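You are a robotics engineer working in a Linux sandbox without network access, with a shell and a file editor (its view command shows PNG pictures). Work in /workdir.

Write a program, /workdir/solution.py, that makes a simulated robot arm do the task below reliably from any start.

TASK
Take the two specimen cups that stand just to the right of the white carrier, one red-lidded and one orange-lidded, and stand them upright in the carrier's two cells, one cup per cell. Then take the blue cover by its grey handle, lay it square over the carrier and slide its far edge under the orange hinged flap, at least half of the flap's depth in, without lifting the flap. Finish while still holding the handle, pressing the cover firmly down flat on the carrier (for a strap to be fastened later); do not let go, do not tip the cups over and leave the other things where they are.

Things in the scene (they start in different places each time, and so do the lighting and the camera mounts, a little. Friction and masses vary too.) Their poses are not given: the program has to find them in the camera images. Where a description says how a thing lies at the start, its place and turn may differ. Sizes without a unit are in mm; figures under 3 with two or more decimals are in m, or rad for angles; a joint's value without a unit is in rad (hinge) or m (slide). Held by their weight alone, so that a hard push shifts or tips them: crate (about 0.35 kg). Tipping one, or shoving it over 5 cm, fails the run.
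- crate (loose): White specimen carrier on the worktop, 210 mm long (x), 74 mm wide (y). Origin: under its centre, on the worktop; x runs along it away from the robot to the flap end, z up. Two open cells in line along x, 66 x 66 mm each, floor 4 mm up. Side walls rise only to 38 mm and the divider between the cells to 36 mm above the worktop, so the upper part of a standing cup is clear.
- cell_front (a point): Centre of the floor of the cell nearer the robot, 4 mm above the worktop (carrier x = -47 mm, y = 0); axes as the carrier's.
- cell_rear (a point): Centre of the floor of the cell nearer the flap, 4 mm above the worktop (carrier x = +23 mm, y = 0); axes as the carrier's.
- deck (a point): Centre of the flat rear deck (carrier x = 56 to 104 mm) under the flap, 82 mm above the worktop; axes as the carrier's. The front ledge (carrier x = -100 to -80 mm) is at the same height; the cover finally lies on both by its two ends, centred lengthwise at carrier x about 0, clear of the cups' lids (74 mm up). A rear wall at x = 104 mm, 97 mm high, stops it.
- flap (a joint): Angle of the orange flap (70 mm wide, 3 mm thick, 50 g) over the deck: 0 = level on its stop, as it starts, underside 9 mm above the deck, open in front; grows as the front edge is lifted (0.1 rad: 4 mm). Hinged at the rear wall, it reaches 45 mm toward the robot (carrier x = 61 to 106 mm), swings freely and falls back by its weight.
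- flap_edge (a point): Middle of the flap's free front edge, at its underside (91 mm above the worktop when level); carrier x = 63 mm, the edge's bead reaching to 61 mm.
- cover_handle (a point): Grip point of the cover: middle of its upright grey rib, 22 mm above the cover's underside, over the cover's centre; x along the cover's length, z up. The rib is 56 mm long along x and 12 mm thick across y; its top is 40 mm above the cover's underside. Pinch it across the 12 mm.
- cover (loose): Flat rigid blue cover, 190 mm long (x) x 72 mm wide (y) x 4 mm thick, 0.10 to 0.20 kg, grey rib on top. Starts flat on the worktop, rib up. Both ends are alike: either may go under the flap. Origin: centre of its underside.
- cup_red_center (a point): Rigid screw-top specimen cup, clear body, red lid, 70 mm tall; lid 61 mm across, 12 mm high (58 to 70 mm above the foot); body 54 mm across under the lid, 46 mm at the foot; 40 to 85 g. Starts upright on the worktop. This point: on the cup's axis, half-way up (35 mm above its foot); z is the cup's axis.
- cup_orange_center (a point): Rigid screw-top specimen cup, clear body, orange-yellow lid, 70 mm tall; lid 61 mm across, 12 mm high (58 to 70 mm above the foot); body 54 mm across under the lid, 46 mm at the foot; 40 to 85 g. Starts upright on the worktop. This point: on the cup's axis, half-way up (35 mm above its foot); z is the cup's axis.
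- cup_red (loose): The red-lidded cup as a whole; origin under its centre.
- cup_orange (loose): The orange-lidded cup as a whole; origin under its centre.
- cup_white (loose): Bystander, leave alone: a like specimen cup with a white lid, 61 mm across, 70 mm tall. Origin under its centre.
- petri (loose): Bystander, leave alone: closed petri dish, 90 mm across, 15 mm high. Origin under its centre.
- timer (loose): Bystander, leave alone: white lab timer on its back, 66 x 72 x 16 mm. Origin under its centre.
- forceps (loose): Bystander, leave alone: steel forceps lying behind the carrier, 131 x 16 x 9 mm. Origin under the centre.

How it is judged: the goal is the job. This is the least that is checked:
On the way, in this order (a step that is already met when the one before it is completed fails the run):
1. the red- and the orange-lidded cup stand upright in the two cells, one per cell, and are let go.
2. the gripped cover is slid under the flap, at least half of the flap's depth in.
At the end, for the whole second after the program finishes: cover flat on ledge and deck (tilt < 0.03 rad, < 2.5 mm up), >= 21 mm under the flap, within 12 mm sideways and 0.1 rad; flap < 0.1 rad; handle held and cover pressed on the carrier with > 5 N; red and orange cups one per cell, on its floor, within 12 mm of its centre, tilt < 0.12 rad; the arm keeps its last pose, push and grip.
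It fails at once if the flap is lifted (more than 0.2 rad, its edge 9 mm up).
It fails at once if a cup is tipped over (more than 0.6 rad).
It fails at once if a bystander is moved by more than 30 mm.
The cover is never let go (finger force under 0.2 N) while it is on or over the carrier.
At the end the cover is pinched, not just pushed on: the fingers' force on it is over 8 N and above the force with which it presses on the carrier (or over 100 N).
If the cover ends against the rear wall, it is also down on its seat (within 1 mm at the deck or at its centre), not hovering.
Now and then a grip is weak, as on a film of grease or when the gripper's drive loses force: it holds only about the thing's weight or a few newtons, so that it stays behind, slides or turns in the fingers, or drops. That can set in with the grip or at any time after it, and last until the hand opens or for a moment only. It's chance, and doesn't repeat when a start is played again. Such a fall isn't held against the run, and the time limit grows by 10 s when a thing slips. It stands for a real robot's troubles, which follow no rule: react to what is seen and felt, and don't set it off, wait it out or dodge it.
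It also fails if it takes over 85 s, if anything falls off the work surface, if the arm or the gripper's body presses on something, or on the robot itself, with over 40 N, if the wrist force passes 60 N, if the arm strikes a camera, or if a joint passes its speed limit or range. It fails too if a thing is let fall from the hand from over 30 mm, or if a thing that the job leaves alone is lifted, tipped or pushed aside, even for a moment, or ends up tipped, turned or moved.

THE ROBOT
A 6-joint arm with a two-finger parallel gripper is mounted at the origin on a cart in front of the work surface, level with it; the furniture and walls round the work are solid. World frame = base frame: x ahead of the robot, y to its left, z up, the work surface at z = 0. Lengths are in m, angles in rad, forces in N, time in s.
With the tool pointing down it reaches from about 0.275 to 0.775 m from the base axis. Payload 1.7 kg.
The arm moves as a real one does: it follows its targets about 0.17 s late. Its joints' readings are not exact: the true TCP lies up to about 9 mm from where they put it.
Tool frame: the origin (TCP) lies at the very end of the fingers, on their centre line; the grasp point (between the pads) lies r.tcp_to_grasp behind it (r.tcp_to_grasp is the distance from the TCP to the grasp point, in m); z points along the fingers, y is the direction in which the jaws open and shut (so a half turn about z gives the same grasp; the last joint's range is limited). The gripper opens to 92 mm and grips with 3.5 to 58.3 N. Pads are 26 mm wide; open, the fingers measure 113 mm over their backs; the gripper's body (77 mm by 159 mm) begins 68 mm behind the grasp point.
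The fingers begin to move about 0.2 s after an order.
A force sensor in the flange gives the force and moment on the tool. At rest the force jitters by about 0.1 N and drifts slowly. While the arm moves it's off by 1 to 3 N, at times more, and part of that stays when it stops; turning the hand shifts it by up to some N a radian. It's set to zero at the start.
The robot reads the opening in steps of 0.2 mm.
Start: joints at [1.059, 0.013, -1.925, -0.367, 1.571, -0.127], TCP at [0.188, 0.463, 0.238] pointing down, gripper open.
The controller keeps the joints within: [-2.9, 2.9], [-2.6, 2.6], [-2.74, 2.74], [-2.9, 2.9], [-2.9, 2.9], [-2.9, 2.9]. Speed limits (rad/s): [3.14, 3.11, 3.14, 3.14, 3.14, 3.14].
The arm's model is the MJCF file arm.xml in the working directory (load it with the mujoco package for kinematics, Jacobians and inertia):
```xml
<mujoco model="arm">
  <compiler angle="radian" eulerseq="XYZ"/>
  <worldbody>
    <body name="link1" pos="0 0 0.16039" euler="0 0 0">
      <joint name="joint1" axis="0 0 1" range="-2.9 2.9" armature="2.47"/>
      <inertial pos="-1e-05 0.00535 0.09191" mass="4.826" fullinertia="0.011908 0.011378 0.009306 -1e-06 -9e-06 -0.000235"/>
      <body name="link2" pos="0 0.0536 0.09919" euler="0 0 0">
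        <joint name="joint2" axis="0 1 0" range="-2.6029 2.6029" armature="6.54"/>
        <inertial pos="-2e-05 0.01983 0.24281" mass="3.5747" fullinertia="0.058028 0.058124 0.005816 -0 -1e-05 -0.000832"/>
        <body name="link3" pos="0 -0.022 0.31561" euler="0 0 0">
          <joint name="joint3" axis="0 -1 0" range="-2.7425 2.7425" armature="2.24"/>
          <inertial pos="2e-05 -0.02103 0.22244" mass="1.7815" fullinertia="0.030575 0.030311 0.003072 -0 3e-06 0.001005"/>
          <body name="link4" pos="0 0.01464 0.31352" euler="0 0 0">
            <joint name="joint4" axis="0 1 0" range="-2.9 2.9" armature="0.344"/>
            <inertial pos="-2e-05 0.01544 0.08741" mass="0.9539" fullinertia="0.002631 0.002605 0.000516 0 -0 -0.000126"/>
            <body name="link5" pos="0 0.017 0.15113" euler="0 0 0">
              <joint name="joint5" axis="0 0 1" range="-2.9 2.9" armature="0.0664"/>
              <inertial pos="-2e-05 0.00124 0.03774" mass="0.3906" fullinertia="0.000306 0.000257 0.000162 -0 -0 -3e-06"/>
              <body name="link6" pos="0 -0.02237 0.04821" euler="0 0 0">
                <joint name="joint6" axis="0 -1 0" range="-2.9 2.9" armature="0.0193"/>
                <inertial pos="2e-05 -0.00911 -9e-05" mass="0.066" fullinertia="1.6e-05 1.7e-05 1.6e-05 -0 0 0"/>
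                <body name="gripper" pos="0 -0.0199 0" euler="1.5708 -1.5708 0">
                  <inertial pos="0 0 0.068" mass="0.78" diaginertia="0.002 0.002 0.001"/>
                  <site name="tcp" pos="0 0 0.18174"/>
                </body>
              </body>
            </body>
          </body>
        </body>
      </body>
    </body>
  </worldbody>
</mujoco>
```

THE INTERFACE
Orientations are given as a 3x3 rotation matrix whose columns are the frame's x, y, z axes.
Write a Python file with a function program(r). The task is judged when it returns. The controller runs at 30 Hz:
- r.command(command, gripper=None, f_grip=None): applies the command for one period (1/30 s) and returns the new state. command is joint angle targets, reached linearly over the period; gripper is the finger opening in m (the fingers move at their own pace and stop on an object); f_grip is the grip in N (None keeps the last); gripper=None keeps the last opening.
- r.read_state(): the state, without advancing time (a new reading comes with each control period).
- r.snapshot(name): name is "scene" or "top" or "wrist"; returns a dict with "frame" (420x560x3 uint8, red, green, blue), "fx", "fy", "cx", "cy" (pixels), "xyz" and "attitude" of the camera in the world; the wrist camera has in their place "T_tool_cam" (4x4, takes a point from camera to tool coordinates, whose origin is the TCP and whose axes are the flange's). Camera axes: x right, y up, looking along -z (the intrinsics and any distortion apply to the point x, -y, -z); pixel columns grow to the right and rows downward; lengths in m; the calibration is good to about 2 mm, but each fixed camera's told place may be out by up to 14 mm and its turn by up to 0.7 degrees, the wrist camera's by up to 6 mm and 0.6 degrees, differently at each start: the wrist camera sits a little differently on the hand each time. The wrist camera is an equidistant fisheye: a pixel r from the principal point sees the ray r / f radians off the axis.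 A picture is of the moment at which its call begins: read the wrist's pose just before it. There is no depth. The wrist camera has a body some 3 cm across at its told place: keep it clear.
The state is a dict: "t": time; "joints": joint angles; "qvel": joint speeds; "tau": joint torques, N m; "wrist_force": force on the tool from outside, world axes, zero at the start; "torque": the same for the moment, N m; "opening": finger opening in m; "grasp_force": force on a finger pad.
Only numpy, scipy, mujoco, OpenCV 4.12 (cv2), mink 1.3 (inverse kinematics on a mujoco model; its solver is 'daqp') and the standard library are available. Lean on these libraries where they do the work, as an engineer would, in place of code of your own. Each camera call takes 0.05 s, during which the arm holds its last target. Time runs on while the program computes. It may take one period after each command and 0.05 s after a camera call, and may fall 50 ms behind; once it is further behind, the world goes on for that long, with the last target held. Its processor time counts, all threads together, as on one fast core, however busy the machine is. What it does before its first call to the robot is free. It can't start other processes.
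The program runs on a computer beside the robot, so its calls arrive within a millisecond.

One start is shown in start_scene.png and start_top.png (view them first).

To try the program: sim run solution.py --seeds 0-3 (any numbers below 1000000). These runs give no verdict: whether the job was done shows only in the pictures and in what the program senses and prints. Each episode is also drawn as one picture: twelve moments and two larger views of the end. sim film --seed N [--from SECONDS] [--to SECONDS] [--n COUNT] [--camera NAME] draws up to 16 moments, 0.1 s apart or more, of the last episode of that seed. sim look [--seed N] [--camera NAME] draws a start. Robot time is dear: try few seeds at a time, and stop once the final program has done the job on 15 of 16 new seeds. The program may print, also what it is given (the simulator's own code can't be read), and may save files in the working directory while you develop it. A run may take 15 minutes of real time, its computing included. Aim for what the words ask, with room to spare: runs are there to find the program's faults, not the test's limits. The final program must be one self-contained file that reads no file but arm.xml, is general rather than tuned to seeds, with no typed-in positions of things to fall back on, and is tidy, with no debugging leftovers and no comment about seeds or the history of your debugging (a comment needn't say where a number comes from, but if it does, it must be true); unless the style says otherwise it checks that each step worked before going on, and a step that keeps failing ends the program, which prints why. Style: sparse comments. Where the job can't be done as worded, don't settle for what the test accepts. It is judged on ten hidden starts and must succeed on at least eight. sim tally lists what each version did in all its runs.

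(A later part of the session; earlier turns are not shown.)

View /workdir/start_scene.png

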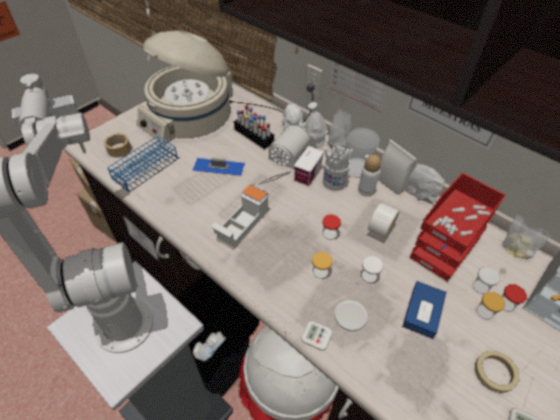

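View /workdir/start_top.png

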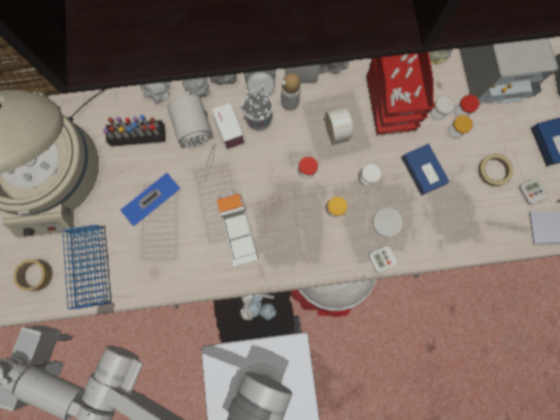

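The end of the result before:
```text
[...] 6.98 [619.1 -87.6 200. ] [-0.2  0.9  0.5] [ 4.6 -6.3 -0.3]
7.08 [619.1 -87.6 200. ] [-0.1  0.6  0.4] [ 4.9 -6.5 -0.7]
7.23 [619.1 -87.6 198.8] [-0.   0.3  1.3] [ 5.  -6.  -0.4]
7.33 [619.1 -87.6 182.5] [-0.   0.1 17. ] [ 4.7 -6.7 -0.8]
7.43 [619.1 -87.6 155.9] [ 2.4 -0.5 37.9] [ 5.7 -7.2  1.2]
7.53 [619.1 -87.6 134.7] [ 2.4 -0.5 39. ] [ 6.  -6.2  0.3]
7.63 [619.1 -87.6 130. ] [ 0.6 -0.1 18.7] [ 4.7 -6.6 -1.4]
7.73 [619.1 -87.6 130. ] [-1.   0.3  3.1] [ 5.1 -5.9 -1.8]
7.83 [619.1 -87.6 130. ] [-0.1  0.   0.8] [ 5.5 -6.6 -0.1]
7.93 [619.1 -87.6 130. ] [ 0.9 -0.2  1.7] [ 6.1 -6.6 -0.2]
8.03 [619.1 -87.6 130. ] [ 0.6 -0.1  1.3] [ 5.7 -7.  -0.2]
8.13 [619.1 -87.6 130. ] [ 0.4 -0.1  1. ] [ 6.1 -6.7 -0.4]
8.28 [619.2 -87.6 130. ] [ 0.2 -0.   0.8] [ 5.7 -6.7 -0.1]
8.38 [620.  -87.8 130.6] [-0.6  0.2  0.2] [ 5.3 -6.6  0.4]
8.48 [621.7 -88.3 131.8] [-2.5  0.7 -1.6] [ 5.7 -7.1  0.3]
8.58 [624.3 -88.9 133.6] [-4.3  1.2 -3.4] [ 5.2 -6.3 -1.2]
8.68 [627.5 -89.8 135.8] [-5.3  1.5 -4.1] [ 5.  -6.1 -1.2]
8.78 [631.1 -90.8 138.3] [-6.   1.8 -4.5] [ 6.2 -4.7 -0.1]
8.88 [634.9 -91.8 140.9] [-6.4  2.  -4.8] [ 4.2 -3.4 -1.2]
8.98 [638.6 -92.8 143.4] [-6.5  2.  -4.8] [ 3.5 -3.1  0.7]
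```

```bash
cd /workdir; cat > solution.py <<'E'
"""Stand two specimen cups in the carrier, slide its cover under the flap and press it down.

The top camera gives rough places. Outlines in the wrist camera then calibrate the camera's
mount and the joint offsets, place each thing exactly and show whether it moves in the hand.
"""
import itertools

import cv2
import mink
import mujoco
import numpy as np
from scipy.ndimage import gaussian_filter1d, map_coordinates
from scipy.optimize import least_squares
from scipy.spatial.transform import Rotation

cv2.setNumThreads(1)
MODEL = mujoco.MjModel.from_xml_path("arm.xml")
DATA = mujoco.MjData(MODEL)
DT = 1 / 30
TRIES = 4
TRAVEL_Z = 0.135

CUPS = ("red", "orange")
LID_R, CUP_H = 0.0305, 0.070
CUP_TIP_Z = 0.046  # fingertips above the foot: on the lid, yet over the side walls
CUP_GRIP = 25.0
CELLS = {"front": -0.0452, "rear": 0.0212}  # the lids' play shared out between the end walls
FLOOR_Z, DECK_Z = 0.004, 0.082
BLOCKS = [(-0.100, -0.080, DECK_Z), (-0.080, 0.056, 0.038), (0.056, 0.110, 0.100)]  # x from, to, top
HALF_WIDTH = 0.037
FLAP_X = 0.083

HANDLE_Z, RIB = 0.022, 0.012
COVER_GRIP, PRESS = 45.0, 14.0
LAY_X, HALF_IN_X, HOME_X = -0.048, -0.022, 0.001  # cover's centre along the carrier
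SLIDE_GAP = 0.002

HUES = {"red": (-20, 14), "orange": (16, 70), "carrier": (10, 60), "cover": (195, 250)}
EDGE_BIAS = 0.7  # pixels by which a colour outline lies inside the true one


class Failed(Exception):
    """The job cannot go on."""


class Retry(Exception):
    """A step went wrong; the thing is to be put down and taken again."""


# Geometry

def pose(p, R=np.eye(3)):
    T = np.eye(4)
    T[:3, :3], T[:3, 3] = R, p
    return T


def twist(x):
    return pose(x[:3], cv2.Rodrigues(np.array(x[3:], float))[0])


def upright(p, yaw=0.0):
    return twist([*p, 0, 0, yaw])


def down(p, yaw=0.0):
    return upright(p, yaw) @ np.diag([1.0, -1.0, -1.0, 1.0])


def at_height(T, z):
    return pose([T[0, 3], T[1, 3], z], T[:3, :3])


def raised(T, dz):
    return at_height(T, T[2, 3] + dz)


def yaw_of(T):
    return np.arctan2(T[1, 0], T[0, 0])


def half_turns(angle):
    return (angle + np.pi / 2) % np.pi - np.pi / 2


def apply(T, P):
    return np.asarray(P) @ T[:3, :3].T + T[:3, 3]


def difference(A, B):
    """Shift and rotation vector of B in A's frame."""
    D = np.linalg.inv(A) @ B
    return D[:3, 3], Rotation.from_matrix(D[:3, :3]).as_rotvec()


def box(x, y, z):
    return np.array(list(itertools.product(x, y, z)), float)


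def fk(q):
    DATA.qpos[:] = q
    mujoco.mj_kinematics(MODEL, DATA)
    return pose(DATA.site_xpos[0], DATA.site_xmat[0].reshape(3, 3))


# The coloured part of each thing, as the corners of a convex body in the thing's frame.
RING = [(np.cos(a), np.sin(a)) for a in np.linspace(0, 2 * np.pi, 32, endpoint=False)]
LID = np.array([(0.0301 * c, 0.0301 * s, z) for c, s in RING for z in (0.058, 0.0685)])
BEAD = [(0.063 + 0.002 * c, y, 0.0943 + 0.002 * s) for c, s in RING[::4] for y in (-0.035, 0.035)]
SHAPES = {
    "red": LID,
    "orange": LID,
    "carrier": np.vstack([box((0.063, 0.104), (-0.035, 0.035), (0.091, 0.094)), BEAD]),
    "cover": box((-0.095, 0.095), (-0.036, 0.036), (0, 0.004)),
}


# Motion

class Arm:
    def __init__(self, r):
        self.r = r
        self.state = r.read_state()
        self.q = self.state["joints"].copy()
        self.offset = np.zeros(6)
        self.forces = [self.state["wrist_force"]]
        self.watch = None
        self.weak = 0
        self.config = mink.Configuration(MODEL)
        self.task = mink.FrameTask("tcp", "site", 1.0, 0.5)

    def tool(self):
        return fk(self.state["joints"] + self.offset)

    def target(self):
        return fk(self.q + self.offset)

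    def force(self, periods=3):
        return np.mean(self.forces[-periods:], axis=0)

    def ik(self, T):
        self.config.update(self.q + self.offset)
        self.task.set_target(mink.SE3.from_matrix(T))
        for _ in range(40):
            step = mink.solve_ik(self.config, [self.task], 1.0, "daqp", damping=1e-5)
            self.config.integrate_inplace(step / max(1, np.abs(step).max() / 0.4), 1.0)
            if np.abs(step).max() < 0.01:
                break
        if np.linalg.norm(fk(self.config.q)[:3, 3] - T[:3, 3]) > 0.003:
            raise Failed(f"{T[:3, 3].round(3)} is out of reach")
        return self.config.q - self.offset

    def step(self, **gripper):
        self.state = self.r.command(self.q, **gripper)
        self.forces.append(self.state["wrist_force"])
        if self.watch:
            width, grip = self.watch
            firm = self.state["opening"] > width - 0.003 and self.state["grasp_force"] > 0.5 * grip
            self.weak = 0 if firm else self.weak + 1
            if self.weak >= 2:
                raise Retry("the grip went slack")

    def wait(self, seconds):
        for _ in range(round(seconds / DT)):
            self.step()

    def settle(self, within=0.001):
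        for _ in range(24):
            self.step()
            shift, turn = difference(self.tool(), self.target())
            if (np.linalg.norm(shift) < within and np.linalg.norm(turn) < 6 * within
                    and np.abs(self.state["qvel"]).max() < 15 * within):
                return

    def stop(self):
        self.q = self.state["joints"].copy()

    def move(self, T, speed=0.3, guard=None):
        """Straight move at a mean speed; with a guard, an upward force above it aborts."""
        A, rest = self.target(), self.force()
        shift, yaw = T[:3, 3] - A[:3, 3], yaw_of(T) - yaw_of(A)
        tilt = difference(upright([0, 0, 0], yaw) @ A, T)[1]
        seconds = max(np.linalg.norm(shift) / speed, np.abs(self.ik(T) - self.q).max() / 1.4, 0.3)
        n = int(np.ceil(seconds / DT))
        for s in 0.5 - 0.5 * np.cos(np.pi * np.arange(1, n + 1) / n):
            q = self.ik(upright(A[:3, 3] + s * shift, s * yaw) @ pose([0, 0, 0], A[:3, :3])
                        @ twist([0, 0, 0, *(s * tilt)]))
            parts = 1 + int(np.abs(q - self.q).max() / (2.5 * DT))
            for self.q in np.linspace(self.q, q, parts + 1)[1:]:
                self.step()
            if guard and self.force(2)[2] - rest[2] > guard:
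                self.stop()
                raise Retry("something was in the way")

    def rise(self, z=TRAVEL_Z, speed=0.15):
        if self.target()[2, 3] < z - 0.003:
            self.move(at_height(self.target(), z), speed)

    def touch_down(self, lowest, speed=0.008):
        """Creep down until something bears; returns the tool's pose there, or None."""
        self.settle()
        T, rest = self.target(), self.force(4)[2]
        for i in range(int(max(T[2, 3] - lowest, 0) / (speed * DT)) + 6):
            self.q = self.ik(at_height(T, max(T[2, 3] - i * speed * DT, min(lowest, T[2, 3]))))
            self.step()
            if self.force(2)[2] - rest > 2.5:
                contact = at_height(T, self.tool()[2, 3])
                self.q = self.ik(contact)
                return contact
        return None

    def grip(self, width, force):
        self.step(gripper=0.0, f_grip=force)
        held = 0
        for _ in range(45):
            self.step()
            held = held + 1 if self.state["grasp_force"] > 0.8 * force else 0
            if held >= 3:
                break
        if held < 3 or abs(self.state["opening"] - width) > 0.004:
            raise Retry("the fingers did not close firmly on it")
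        self.watch, self.weak = (width, force), 0

    def release(self, opening):
        self.watch = None
        for _ in range(45):
            self.step(gripper=opening)
            if self.state["opening"] > opening - 0.002:
                return
        raise Failed("the fingers do not open")


# Vision

def fit(residuals, sigma):
    """Robust least squares on pixel residuals, with a zero-mean prior of spread sigma."""
    def cost(u, scale):
        e = residuals(u * sigma)
        return np.r_[e / np.sqrt(1 + np.abs(e) / scale), u]

    u = np.zeros(len(sigma))
    for scale in (30.0, 0.5):
        u = least_squares(cost, u, args=(scale,), max_nfev=8, ftol=1e-3).x
    return u * sigma


def colour_planes(rgb):
    hue, saturation, value = cv2.split(cv2.cvtColor(rgb.astype("f4"), cv2.COLOR_RGB2HSV))
    return (hue + 60) % 360 - 60, saturation, value


def overview(shot):
    """Rough poses of the job's things, and the places of pale discs that may be other cups."""
    cell = 0.002
    X, Y = np.meshgrid(np.arange(0.82, 0.22, -cell), np.arange(0.56, -0.56, -cell), indexing="ij")
    P = (np.dstack([X, Y, np.full_like(X, CUP_H)]) - shot["xyz"]) @ shot["attitude"]
    u = shot["cx"] - shot["fx"] * P[..., 0] / P[..., 2]
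    v = shot["cy"] + shot["fy"] * P[..., 1] / P[..., 2]
    rgb = cv2.remap(shot["frame"], u.astype("f4"), v.astype("f4"), cv2.INTER_LINEAR)
    worktop = np.median(rgb[80:230, 130:430].reshape(-1, 3), axis=0)
    rgb = (rgb / worktop * [0.66, 0.61, 0.57]).astype("f4")
    hue, saturation, value = colour_planes(rgb)
    count, labels, stats, _ = cv2.connectedComponentsWithStats(
        ((saturation > 0.42) & (value > 0.25)).astype("u1"))
    sizes = {"red": (0.05, 0.05), "orange": (0.05, 0.05), "carrier": (0.042, 0.070),
             "cover": (0.066, 0.190)}
    best = {}
    for i in np.flatnonzero(stats[1:, cv2.CC_STAT_AREA] > 350) + 1:
        blob = labels == i
        points = np.c_[X[blob], Y[blob]]
        centre, shade = points.mean(0), np.median(hue[blob])
        spread, axes = np.linalg.eigh(np.cov(points.T))
        along = np.arctan2(axes[1, 1], axes[0, 1])
        for name, size in sizes.items():
            misfit = np.abs(np.log(np.sqrt(12 * spread) / size)).sum()
            if (HUES[name][0] < shade < HUES[name][1] and 0.27 < np.hypot(*centre) < 0.79
                    and misfit < best.get(name, (0.45,))[0]):
                best[name] = misfit, centre, along
    things = {}
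    for name, (_, centre, along) in best.items():
        if name == "carrier":
            things[name] = upright([*centre, 0], half_turns(along + np.pi / 2)) @ pose([-FLAP_X, 0, 0])
        elif name == "cover":
            eye = shot["xyz"]
            centre = eye[:2] + (centre - eye[:2]) * eye[2] / (eye[2] - CUP_H)
            things[name] = upright([*centre, 0], half_turns(along))
        else:
            things[name] = upright([*centre, 0])

    radius = np.hypot(*np.mgrid[-22:23, -22:23]) * cell
    inner, outer = radius < 0.026, (radius > 0.034) & (radius < 0.044)
    blue = np.maximum(rgb[..., 2], 0.5)
    score = cv2.filter2D(blue, -1, inner / inner.sum() - outer / outer.sum())
    peaks = (score == cv2.dilate(score, np.ones((31, 31)))) & (score > 0.06)
    return things, np.c_[X[peaks], Y[peaks]]


class View:
    """One wrist picture, with the joint readings of its moment."""

    def __init__(self, r):
        state = r.read_state()
        shot = r.snapshot("wrist")
        self.joints, self.opening = state["joints"], state["opening"]
        self.told_mount = shot["T_tool_cam"]
        self.focal = np.array([shot["fx"], shot["fy"]])
        self.centre = np.array([shot["cx"], shot["cy"]])
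        self.rgb = shot["frame"].astype("f4") / 255
        self.hue, self.saturation, self.value = colour_planes(self.rgb)

    def pixels(self, P):
        rho = np.hypot(P[:, :1], P[:, 1:2])
        return P[:, :2] * [1, -1] / rho * np.arctan2(rho, -P[:, 2:]) * self.focal + self.centre

    def rays(self, uv):
        d = (uv - self.centre) / self.focal * [1, -1]
        angle = np.hypot(d[:, :1], d[:, 1:])
        return np.c_[d * np.tan(angle) / angle, -np.ones(len(d))]

    def mask(self, name):
        low, high = HUES[name]
        return ((self.hue > low) & (self.hue < high) & (self.saturation > 0.58)
                & (self.value > 0.08)).astype("u1")

    def outlines(self, name, mount, margin):
        """Sub-pixel outlines of the patches of a thing's colour, as rays, clear of the hand."""
        free = np.zeros(self.hue.shape, "u1")
        free[5:355, 5:-5] = 1
        half = self.opening / 2
        for side in (-1, 1):
            finger = box((-0.013 - margin, 0.013 + margin),
                         (side * (half - margin), side * (half + 0.013 + margin)), (-0.07, margin))
            corners = self.pixels(apply(np.linalg.inv(mount), finger))
            cv2.fillConvexPoly(free, cv2.convexHull(corners.astype("i4")), 0)
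        mask = cv2.morphologyEx(self.mask(name), cv2.MORPH_OPEN, np.ones((5, 5)))
        chroma = (self.rgb[..., 0] - self.rgb[..., 2]) * (-1 if name == "cover" else 1)
        found = []
        for contour in cv2.findContours(mask, cv2.RETR_EXTERNAL, cv2.CHAIN_APPROX_NONE)[0]:
            if cv2.contourArea(contour) < 1000:
                continue
            c = gaussian_filter1d(contour[:, 0].astype(float), 2, axis=0, mode="wrap")
            tangent = np.roll(c, -2, 0) - np.roll(c, 2, 0)
            normal = tangent[:, ::-1] * [-1, 1] / (np.linalg.norm(tangent, axis=1)[:, None] + 1e-9)
            keep = np.flatnonzero(free[c[:, 1].astype(int), c[:, 0].astype(int)])[::4]
            if len(keep) < 20:
                continue
            c, normal = c[keep], normal[keep]
            across = c[:, None] + np.linspace(-2.5, 3.5, 13)[:, None] * normal[:, None]
            profile = map_coordinates(chroma, [across[..., 1], across[..., 0]], order=1)
            inside, outside = profile[:, :2].mean(1)[:, None], profile[:, -2:].mean(1)[:, None]
            filled = np.clip((profile - outside) / np.maximum(inside - outside, 0.01), 0, 1)
            found.append(self.rays(c + normal * (0.5 * filled.sum(1) - 2.75 + EDGE_BIAS)[:, None]))
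        return found

    def misfit(self, name, rays, T_cam_thing):
        """Signed distance in pixels from each ray to the thing's silhouette."""
        P = apply(T_cam_thing, SHAPES[name])
        flat = P[:, :2] / -P[:, 2:]
        hull = flat[cv2.convexHull(flat.astype("f4"), returnPoints=False)[:, 0]]
        edge = np.roll(hull, -1, 0) - hull
        normal = edge[:, ::-1] * [1, -1] / np.hypot(edge[:, :1], edge[:, 1:])
        distance = (rays[:, :2] @ normal.T - (normal * hull).sum(1)).max(1)
        return distance * self.focal[0] / (1 + 0.7 * (rays[:, :2] ** 2).sum(1))


def on_plane(T_thing_cam, rays, z):
    d = rays @ T_thing_cam[:3, :3].T
    return T_thing_cam[:3, 3] + d * (z - T_thing_cam[2, 3]) / d[:, 2:]


class Eye:
    """The wrist camera and its calibration."""

    def __init__(self, arm):
        self.arm = arm
        self.error = np.zeros(6)
        self.margin = 0.008

    def look(self, within=0.002):
        self.arm.settle(within)
        return View(self.arm.r)

    def mount(self, view, error=None):
        error = self.error if error is None else error
        return pose(error[:3]) @ view.told_mount @ twist([0, 0, 0, *error[3:]])

    def tool(self, view):
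        return fk(view.joints + self.arm.offset)

    def measure(self, view, name, guess, sigma, radius):
        """Pose of a thing whose outline lies within a radius of the guess, and that outline."""
        mount = self.mount(view)
        seen_from = np.linalg.inv(guess) @ self.tool(view) @ mount
        middle = SHAPES[name].mean(0)
        candidates = []
        for rays in view.outlines(name, mount, self.margin):
            P = on_plane(seen_from, rays, middle[2])
            (x, y), (a, b), angle = cv2.minAreaRect(P[:, :2].astype("f4"))
            shift = np.array([x, y]) - middle[:2]
            start = guess
            if name == "carrier":  # the hinge hides the flap's rear edge
                rays = rays[P[:, 0] < P[:, 0].min() + 0.032]
            if name == "cover" and radius > 0.05:
                start = guess @ upright([*shift, 0], half_turns(np.radians(angle + 90 * (b > a))))
            elif radius > 0.05:
                start = guess @ pose([*shift, 0])
            if np.linalg.norm(shift) < radius and len(rays) >= 15:
                candidates.append((np.linalg.norm(shift), rays, start))
        for _, rays, start in sorted(candidates, key=lambda c: c[0]):
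            T = np.linalg.inv(self.tool(view) @ mount) @ start
            x = fit(lambda x: view.misfit(name, rays, T @ twist(x)), np.array(sigma))
            good = np.abs(view.misfit(name, rays, T @ twist(x))) < 1.5
            if good.mean() > 0.75 and np.all(np.abs(x) < 6 * np.array(sigma)):
                return start @ twist(x), rays[good]
        return None, None

    def calibrate(self, views, things):
        """Fit camera mount, joint offsets and the things' poses to all outlines at once."""
        rough = [0.03, 0.03, 0.008, 0.01, 0.01, 0.3]
        sightings, poses = [], {}
        for view in views:
            for name, guess in things.items():
                found, rays = self.measure(view, name, guess, rough, 0.06)
                if found is not None:
                    sightings.append((view, name, rays))
                    yaw = 0 if name in CUPS else yaw_of(found)
                    poses.setdefault(name, upright([*found[:2, 3], 0], yaw))
        if sum(name == "carrier" for _, name, _ in sightings) < 3:
            raise Failed("the carrier's flap was seen too seldom to calibrate the camera")

        def placed(x):
            return {name: T @ upright([dx, dy, 0], yaw)
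                    for (name, T), (dx, dy, yaw) in zip(poses.items(), x[12:].reshape(-1, 3))}

        def residuals(x):
            cameras = {v: np.linalg.inv(fk(v.joints + x[6:12]) @ self.mount(v, x[:6])) for v in views}
            T = placed(x)
            return np.concatenate([v.misfit(name, rays, cameras[v] @ T[name])
                                   for v, name, rays in sightings])

        x = fit(residuals, np.r_[[0.003] * 3, [0.006] * 3, [0.004] * 6, [0.03, 0.03, 0.2] * len(poses)])
        if np.median(np.abs(residuals(x))) > 0.8:
            raise Failed("the wrist camera's calibration does not fit the pictures")
        self.error, self.arm.offset, self.margin = x[:6], x[6:12], 0.003
        return placed(x)

    def in_hand(self, name, expected):
        """Pose of the held thing in the tool frame, or None if it is not about as expected."""
        view = self.look()
        tool = self.tool(view)
        turn = [1e-4] * 3 if name in CUPS else [0.01, 0.05, 0.03]
        found, _ = self.measure(view, name, tool @ expected, [0.008] * 3 + turn, 0.05)
        return None if found is None else np.linalg.inv(tool) @ found

    def handle_end(self, view, held):
        """Where along the held cover the blue begins beyond the handle."""
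        x = np.arange(0.0, 0.07, 0.0005)
        line = np.c_[x, np.zeros_like(x), np.full_like(x, 0.005)]
        u, v = view.pixels(apply(np.linalg.inv(self.mount(view)) @ held, line)).T
        blue = map_coordinates(view.mask("cover"), [v, u], order=0)
        return x[np.argmax(blue)] if blue.any() else np.inf


# The job

class Job:
    def __init__(self, r):
        self.r = r
        self.arm = Arm(r)
        self.eye = Eye(self.arm)
        self.things = {}
        self.other_cups = []

    def run(self):
        self.survey()
        for cup in sorted(CUPS, key=lambda cup: abs(self.on_carrier(cup)[1])):
            self.load_cup(cup)
        if {self.cell_of(cup) for cup in CUPS} != set(CELLS):
            raise Failed("the cups do not stand one in each cell")
        self.close_carrier()

    def on_carrier(self, name):
        return apply(np.linalg.inv(self.things["carrier"]), self.things[name][:3, 3])

    def carrier_frame(self, x, y, z):
        return self.things["carrier"] @ pose([x, y, z])

    def cell_of(self, cup):
        x, y, z = self.on_carrier(cup)
        for cell, centre in CELLS.items():
            if np.hypot(x - centre, y) < 0.008 and abs(z - FLOOR_Z) < 0.003:
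                return cell
        return None

    def survey(self):
        for _ in range(TRIES):
            rough, discs = overview(self.r.snapshot("top"))
            if len(rough) == len(SHAPES):
                break
        else:
            raise Failed(f"the top camera does not show {sorted(set(SHAPES) - set(rough))}")
        flap = rough["carrier"] @ pose([FLAP_X, 0, 0])
        stations = [down([*rough["cover"][:2, 3], 0.17], 1.0)]
        for yaw, back, z, pitch in [(1.2, 0.04, 0.17, 0), (-1.2, 0.04, 0.17, 0),
                                    (0, 0.12, 0.16, 0.35), (0, 0.07, TRAVEL_Z, 0)]:
            stations.append(flap @ down([0, 0, z], yaw) @ twist([-back, 0.015, 0, 0, pitch, 0]))
        views = []
        for T in stations:
            self.arm.move(T, 0.35)
            views.append(self.eye.look())
        exact = self.eye.calibrate(views, rough)
        shift = (exact["carrier"] @ pose([FLAP_X, 0, 0]) - flap)[:3, 3]
        self.things = {name: pose(shift) @ T for name, T in rough.items()} | exact
        to_carrier = np.linalg.inv(self.things["carrier"])
        for disc in discs + shift[:2]:
            x, y, _ = apply(to_carrier, [*disc, 0])
            if abs(y) > 0.06 or abs(x) > 0.13:
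                self.other_cups.append(disc)

    def clearance(self, points, above, moving):
        """Least distance in plan from the points to anything taller than a height."""
        points = np.atleast_2d(points)
        x, y, _ = apply(np.linalg.inv(self.things["carrier"]), points).T
        gaps = [np.hypot(np.maximum(np.maximum(x0 - x, x - x1), 0), np.maximum(np.abs(y) - HALF_WIDTH, 0))
                for x0, x1, top in BLOCKS if top > above]
        if above < CUP_H + FLOOR_Z:
            cups = self.other_cups + [self.things[cup][:2, 3] for cup in CUPS if cup != moving]
            gaps += [np.linalg.norm(points[:, :2] - cup, axis=1) - LID_R for cup in cups]
        return np.min(gaps) if gaps else np.inf

    def check_carrier(self, view):
        """Update the carrier's pose; returns how far it had moved, or None if it was not seen."""
        before = self.things["carrier"]
        found, _ = self.eye.measure(view, "carrier", before, [0.01, 0.01, 3e-4, 1e-4, 1e-4, 0.05], 0.05)
        if found is None:
            return None
        flap = [FLAP_X, 0, 0]
        moved = np.linalg.norm(apply(found, flap) - apply(before, flap))
        if moved > 0.0015 or abs(yaw_of(found) - yaw_of(before)) > 0.015:
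            self.things["carrier"] = found
        return moved

    def facing(self, name):
        """Yaw of the hand for taking a thing."""
        ahead = yaw_of(self.things["carrier"])
        if name == "cover":
            return ahead + half_turns(yaw_of(self.things[name]) - ahead)
        if self.over_cells(self.things[name]):
            return ahead
        fingers = box((-0.013, 0, 0.013), (-0.053, -0.041, 0.041, 0.053), (0,))
        place = self.things[name][:3, 3]
        return max(ahead + np.array(sorted(np.linspace(-1.5, 1.5, 21), key=abs)), key=lambda yaw: min(
            0.015, self.clearance(apply(upright(place, yaw), fingers), CUP_TIP_Z - 0.005, name)))

    def over_cells(self, T):
        x, y, _ = apply(np.linalg.inv(self.things["carrier"]), T[:3, 3])
        return abs(y) < HALF_WIDTH and BLOCKS[1][0] < x < BLOCKS[1][1]

    def locate(self, name, disturbed):
        """Hover over a thing and measure its pose, from higher up if it is not found at once."""
        for z, radius in [(TRAVEL_Z, 0.12), (0.24, 0.3), (TRAVEL_Z + 0.02, 0.12), (0.2, 0.2)] * 2:
            guess = self.things[name]
            tilt = 0.2 if disturbed and name == "cover" else 1e-4
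            spin = 1e-4 if name in CUPS else 0.2
            sigma = [0.02, 0.02, 0.03 if disturbed else 0.001, tilt, tilt, spin]
            self.arm.move(down([*guess[:2, 3], z + max(guess[2, 3] - 0.02, 0)], self.facing(name)))
            view = self.eye.look()
            found, _ = self.eye.measure(view, name, guess, sigma, radius)
            if found is None:
                disturbed = True
                continue
            self.things[name] = found
            if z < 0.2 and np.linalg.norm(found[:2, 3] - guess[:2, 3]) < 0.03:
                return view
        raise Failed(f"cannot find the {name}" + " cup upright" * (name in CUPS))

    def check_hold(self, name, held):
        now = self.eye.in_hand(name, held)
        if now is None:
            raise Retry("it is no longer in the hand")
        shift, turn = difference(held, now)
        if np.linalg.norm(shift) > 0.0025 or np.linalg.norm(turn) > 0.015:
            raise Retry("it moved in the fingers")

    def set_down(self, name, held, seat):
        """Lower what is still in the hand onto its seat."""
        arm = self.arm
        now = self.eye.in_hand(name, held)
        goal = seat @ np.linalg.inv(held)
        sunk = 0.0 if now is None else max(-difference(held, now)[0][2], 0)
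        if arm.target()[2, 3] > goal[2, 3] + sunk + 0.006:
            arm.move(raised(goal, sunk + 0.005), 0.08)
        arm.touch_down(goal[2, 3] - 0.003, 0.012)

    # Cups

    def load_cup(self, cup):
        for attempt in range(TRIES + 1):
            self.arm.step(gripper=0.082)
            view = self.locate(cup, disturbed=attempt > 0)
            if attempt:
                self.check_carrier(view)
            if self.cell_of(cup):
                return
            if attempt < TRIES:
                self.carry_cup(cup)
        raise Failed(f"the {cup} cup is not in its cell after {TRIES} tries")

    def choose_cell(self, cup):
        other, = set(CUPS) - {cup}
        free = set(CELLS) - {self.cell_of(other)}
        x = self.on_carrier(cup)[0]
        if not self.over_cells(self.things[cup]):
            x -= self.on_carrier(other)[0]
        return CELLS[min(free, key=lambda cell: abs(CELLS[cell] - x))]

    def carry_cup(self, cup):
        arm = self.arm
        start = upright(self.things[cup][:3, 3], self.facing(cup))
        x = self.choose_cell(cup)
        seat = self.carrier_frame(x, 0, FLOOR_Z)
        # Carry low and enter from the side, over the low wall.
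        gate = self.carrier_frame(x, np.copysign(0.08, self.on_carrier(cup)[1]), 0)
        route = [] if self.over_cells(start) else [gate]
        path = np.vstack([np.linspace(start[:3, 3], gate[:3, 3], 40), self.carrier_frame(x, 0, 0)[:3, 3]])
        height = next(z for z in (0.047, 0.084, 0.11)
                      if not route or self.clearance(path[:-1], z - 0.008, cup) > LID_R + 0.006)
        grasp = start @ down([0, 0, CUP_TIP_Z])
        held = np.linalg.inv(grasp) @ start
        lifted = False
        try:
            arm.move(at_height(grasp, arm.target()[2, 3]))
            arm.settle(0.003)
            arm.move(grasp, 0.1, guard=6)
            arm.settle(0.002)
            arm.grip(2 * LID_R, CUP_GRIP)
            seen = self.eye.in_hand(cup, held)
            if seen is None:
                raise Retry("it is not between the fingers")
            held, lifted = seen, True
            for T in [start] + route:
                arm.move(at_height(T, height) @ np.linalg.inv(held), 0.17)
                self.check_hold(cup, held)
            arm.move(at_height(seat, height) @ np.linalg.inv(held), 0.12)
            self.check_hold(cup, held)
            goal = seat @ np.linalg.inv(held)
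            arm.move(raised(goal, 0.004), 0.05, guard=5)
            arm.touch_down(goal[2, 3] - 0.003)
        except Retry as why:
            print(f"{cup} cup: {why}")
            arm.watch = None
            if lifted and arm.state["opening"] > 0.04:
                self.rescue_cup(cup, held, start, seat)
        self.things[cup] = upright((arm.tool() @ held)[:3, 3] * [1, 1, 0])
        arm.release(0.078)
        arm.rise(TRAVEL_Z - 0.01, 0.12)

    def rescue_cup(self, cup, held, start, seat):
        arm = self.arm
        here = arm.target() @ held
        spot = at_height(here, 0)
        if self.clearance(spot[:3, 3], 0, cup) < LID_R + 0.003:
            spot = min((start, seat), key=lambda T: np.linalg.norm(T[:2, 3] - here[:2, 3]))
            arm.move(at_height(spot, here[2, 3]) @ np.linalg.inv(held), 0.12)
        self.set_down(cup, held, spot)

    # Cover

    def close_carrier(self):
        arm = self.arm
        parking = at_height(self.things["cover"], 0)
        for attempt in range(TRIES):
            arm.step(gripper=0.045)
            self.locate("cover", disturbed=attempt > 0)
            start = self.things["cover"]
            start = start @ upright([0, 0, 0], np.pi * round((self.facing("cover") - yaw_of(start)) / np.pi))
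            if start[2, 2] < np.cos(0.7):
                raise Failed("the cover lies too steeply to be taken")
            grasp = start @ down([0, 0, HANDLE_Z - self.r.tcp_to_grasp])
            held = np.linalg.inv(grasp) @ start
            lifted = False
            try:
                arm.move(grasp @ pose([0, 0, -0.05]), 0.2)
                arm.settle(0.003)
                arm.move(grasp, 0.06, guard=6)
                arm.settle()
                arm.grip(RIB, COVER_GRIP)
                seen = self.eye.in_hand("cover", held)
                if seen is None:
                    raise Retry("it is not between the fingers")
                held, lifted = seen, True
                self.seat_cover(held)
                return
            except Retry as why:
                print(f"cover: {why}")
                arm.watch = None
                if lifted and arm.state["opening"] > RIB / 2:
                    self.park_cover(held, upright(parking[:3, 3], yaw_of(self.things["carrier"])
                                                  + half_turns(yaw_of(parking) - yaw_of(self.things["carrier"]))))
            here = arm.tool() @ held
            self.things["cover"] = upright([*here[:2, 3], 0], yaw_of(here))
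            arm.release(0.045)
            arm.rise(max(TRAVEL_Z, arm.target()[2, 3] + 0.04))
        raise Failed(f"the cover is not seated after {TRIES} tries")

    def seat_cover(self, held):
        arm, eye = self.arm, self.eye
        handle_end = eye.handle_end(View(self.r), held)

        def over(x, z):
            return self.carrier_frame(x, 0, DECK_Z + z) @ np.linalg.inv(held)

        arm.move(raised(arm.target(), 0.02), 0.06)
        self.check_hold("cover", held)
        arm.rise(over(0, 0.028)[2, 3])
        arm.move(at_height(over(LAY_X, 0), arm.target()[2, 3]), 0.2)
        self.check_hold("cover", held)
        arm.move(over(LAY_X, 0.004), 0.05, guard=5)
        contact = arm.touch_down(over(LAY_X, -0.004)[2, 3])
        if contact is None:
            raise Retry("it did not meet the ledge")
        glide = contact[2, 3] - over(LAY_X, 0)[2, 3] + SLIDE_GAP
        arm.move(over(LAY_X, glide))
        self.check_hold("cover", held)

        def check_slide():
            view = eye.look()
            moved = self.check_carrier(view)
            if moved is None or moved > 0.004:
                raise Retry("it caught on the carrier or its flap")
            if abs(eye.handle_end(view, held) - handle_end) > 0.004:
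                raise Retry("it slid along in the fingers")

        for x in (HALF_IN_X, HOME_X):
            arm.move(over(x, glide), 0.03)
            check_slide()
        self.press(over(HOME_X, glide - SLIDE_GAP)[2, 3])
        check_slide()

    def press(self, seat_z):
        arm = self.arm
        arm.wait(0.2)
        T, rest = arm.target(), arm.force(6)[2]
        steady = 0
        for _ in range(round(6 / DT)):
            error = PRESS - (arm.force(2)[2] - rest)
            T = raised(T, -np.clip(0.0003 * error, -0.005, 0.005) * DT)
            if T[2, 3] < seat_z - 0.012:
                break
            arm.q = arm.ik(T)
            arm.step()
            steady = steady + 1 if abs(error) < 2 else 0
            if steady > 0.7 / DT:
                if arm.tool()[2, 3] > seat_z + 0.0015:
                    raise Retry("it does not lie down on its seat")
                return
        raise Retry("it does not bear a steady press")

    def park_cover(self, held, parking):
        """Take the cover off the carrier and lay it on the worktop; the hand stays shut."""
        arm = self.arm
        to_tool = np.linalg.inv(held)
        here = arm.target() @ held
        x, y, z = apply(np.linalg.inv(self.things["carrier"]), here[:3, 3])
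        if abs(y) < 0.02 and x > LAY_X + 0.005 and z < DECK_Z + 0.01:
            for x in (x, LAY_X):
                arm.move(self.carrier_frame(x, 0, DECK_Z + SLIDE_GAP) @ to_tool, 0.04)
        if np.linalg.norm(here[:2, 3] - parking[:2, 3]) > 0.01:
            arm.rise(DECK_Z + 0.045)
            arm.move(at_height(parking @ to_tool, arm.target()[2, 3]), 0.17)
        self.set_down("cover", held, parking)


def program(r):
    try:
        Job(r).run()
        print("Done: both cups are in and the cover is pressed down under the flap.")
    except Failed as why:
        print(f"Stopped: {why}")
E
cat > devtail.py <<'E'

import pickle as _pk, time as _tm
np.set_printoptions(precision=2,suppress=True,linewidth=170)
_prog=program
_L=dict(steps=[],shots=[])
class _R:
    def __init__(s,r): s.r=r; s.tcp_to_grasp=r.tcp_to_grasp
    def read_state(s): return s.r.read_state()
    def command(s,q,**k):
        k=_fault(s.r.read_state(),k); st=s.r.command(q,**k); _L['steps'].append((np.array(q),k,st)); return st
    def snapshot(s,n):
        st=s.r.read_state(); c=s.r.snapshot(n); _L['shots'].append((n,st,c)); return c
def _fault(st,k): return k
def _t(): return _L['steps'][-1][2]['t'] if _L['steps'] else 0
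def _wrap(cls,name,after):
    f=getattr(cls,name)
    def g(self,*a,**k):
        o=f(self,*a,**k); s=after(self,o,*a,**k)
        if s: print('%.1f'%_t(),name,s)
        return o
    setattr(cls,name,g)
def _d(A,B): return 'None' if B is None else str(np.r_[difference(A,B)]*1e3)
_wrap(Job,'survey',lambda s,o:(_L.update(job=dict(things=dict(s.things),err=s.eye.error,off=s.arm.offset)),f"{s.eye.error*1e3} {s.arm.offset*1e3} "+str({k:(v[:2,3].round(3).tolist(),round(float(yaw_of(v)),2)) for k,v in s.things.items()})+str(np.array(s.other_cups).tolist() and np.array(s.other_cups).round(2).tolist()))[1])
_wrap(Job,'locate',lambda s,o,n,**k:f"{n} {s.on_carrier(n)*1e3} z {s.things[n][2,3]*1e3:.1f}")
_wrap(Job,'check_carrier',lambda s,o,v:f"{o and round(o*1e3,2)}")
_wrap(Eye,'in_hand',lambda s,o,n,e:f"{n} {_d(e,o)}")
_wrap(Eye,'handle_end',lambda s,o,*a:f"{o*1e3}")
_wrap(Arm,'touch_down',lambda s,o,l,*a:f"{None if o is None else round((o[2,3]-l)*1e3,2)} above lowest")
_wrap(Job,'press',lambda s,o,z:f"tool-seat {(s.arm.tool()[2,3]-z)*1e3:.2f} target-seat {(s.arm.target()[2,3]-z)*1e3:.2f} F {s.arm.force()} grip {s.arm.state['grasp_force']:.1f}")
def program(r):
    R=_R(r)
    try:
        _prog(R)
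        q=_L['steps'][-1][0]; R.snapshot('wrist')
        for i in range(30): st=R.command(q)
        print('after 1 s F',st['wrist_force'],'grip %.1f'%st['grasp_force'])
    finally:
        n='d/r_%d.pkl'%(_tm.time()*1000); print(n); _pk.dump(_L,open(n,'wb'))
E
cat > t4.py <<'E'
from solution import *
import pickle,glob
cams=[pickle.load(open(f,'rb'))['top'] for f in sorted(glob.glob('d/p0_*'))]
ims=[]
for s in range(16):
    c=dict(cams[0]); im=cv2.imread(f'd/top_{s}.png'); c['frame']=im[...,::-1].copy()
    t,d=overview(c); print(s,sorted(t),len(d))
    for p,col in [((*x,.07),(255,0,255)) for x in d]+[((*T[:2,3],0.07*(n!='cover')),(0,255,0)) for n,T in t.items()]:
        P=(np.array(p)-c['xyz'])@c['attitude']; cv2.circle(im,(int(c['cx']-c['fx']*P[0]/P[2]),int(c['cy']+c['fy']*P[1]/P[2])),3,col,-1)
    ims.append(im[90:310,110:450])
cv2.imwrite('d/m.png',np.vstack([np.hstack(ims[i*4:i*4+4]) for i in range(4)]))
E
python3 t4.py
```

View /workdir/d/m.png

```text
0 ['carrier', 'cover', 'orange', 'red'] 9
1 ['carrier', 'cover', 'orange', 'red'] 10
2 ['carrier', 'cover', 'orange', 'red'] 12
3 ['carrier', 'cover', 'orange', 'red'] 7
4 ['carrier', 'cover', 'orange', 'red'] 5
5 ['carrier', 'cover', 'orange', 'red'] 9
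6 ['carrier', 'cover', 'orange', 'red'] 5
7 ['carrier', 'cover', 'orange', 'red'] 10
8 ['carrier', 'cover', 'orange', 'red'] 8
9 ['carrier', 'cover', 'orange', 'red'] 8
10 ['carrier', 'cover', 'orange', 'red'] 7
11 ['carrier', 'cover', 'orange', 'red'] 16
12 ['carrier', 'cover', 'orange', 'red'] 8
13 ['carrier', 'cover', 'orange', 'red'] 7
14 ['carrier', 'cover', 'orange', 'red'] 6
15 ['carrier', 'cover', 'orange', 'red'] 8
```

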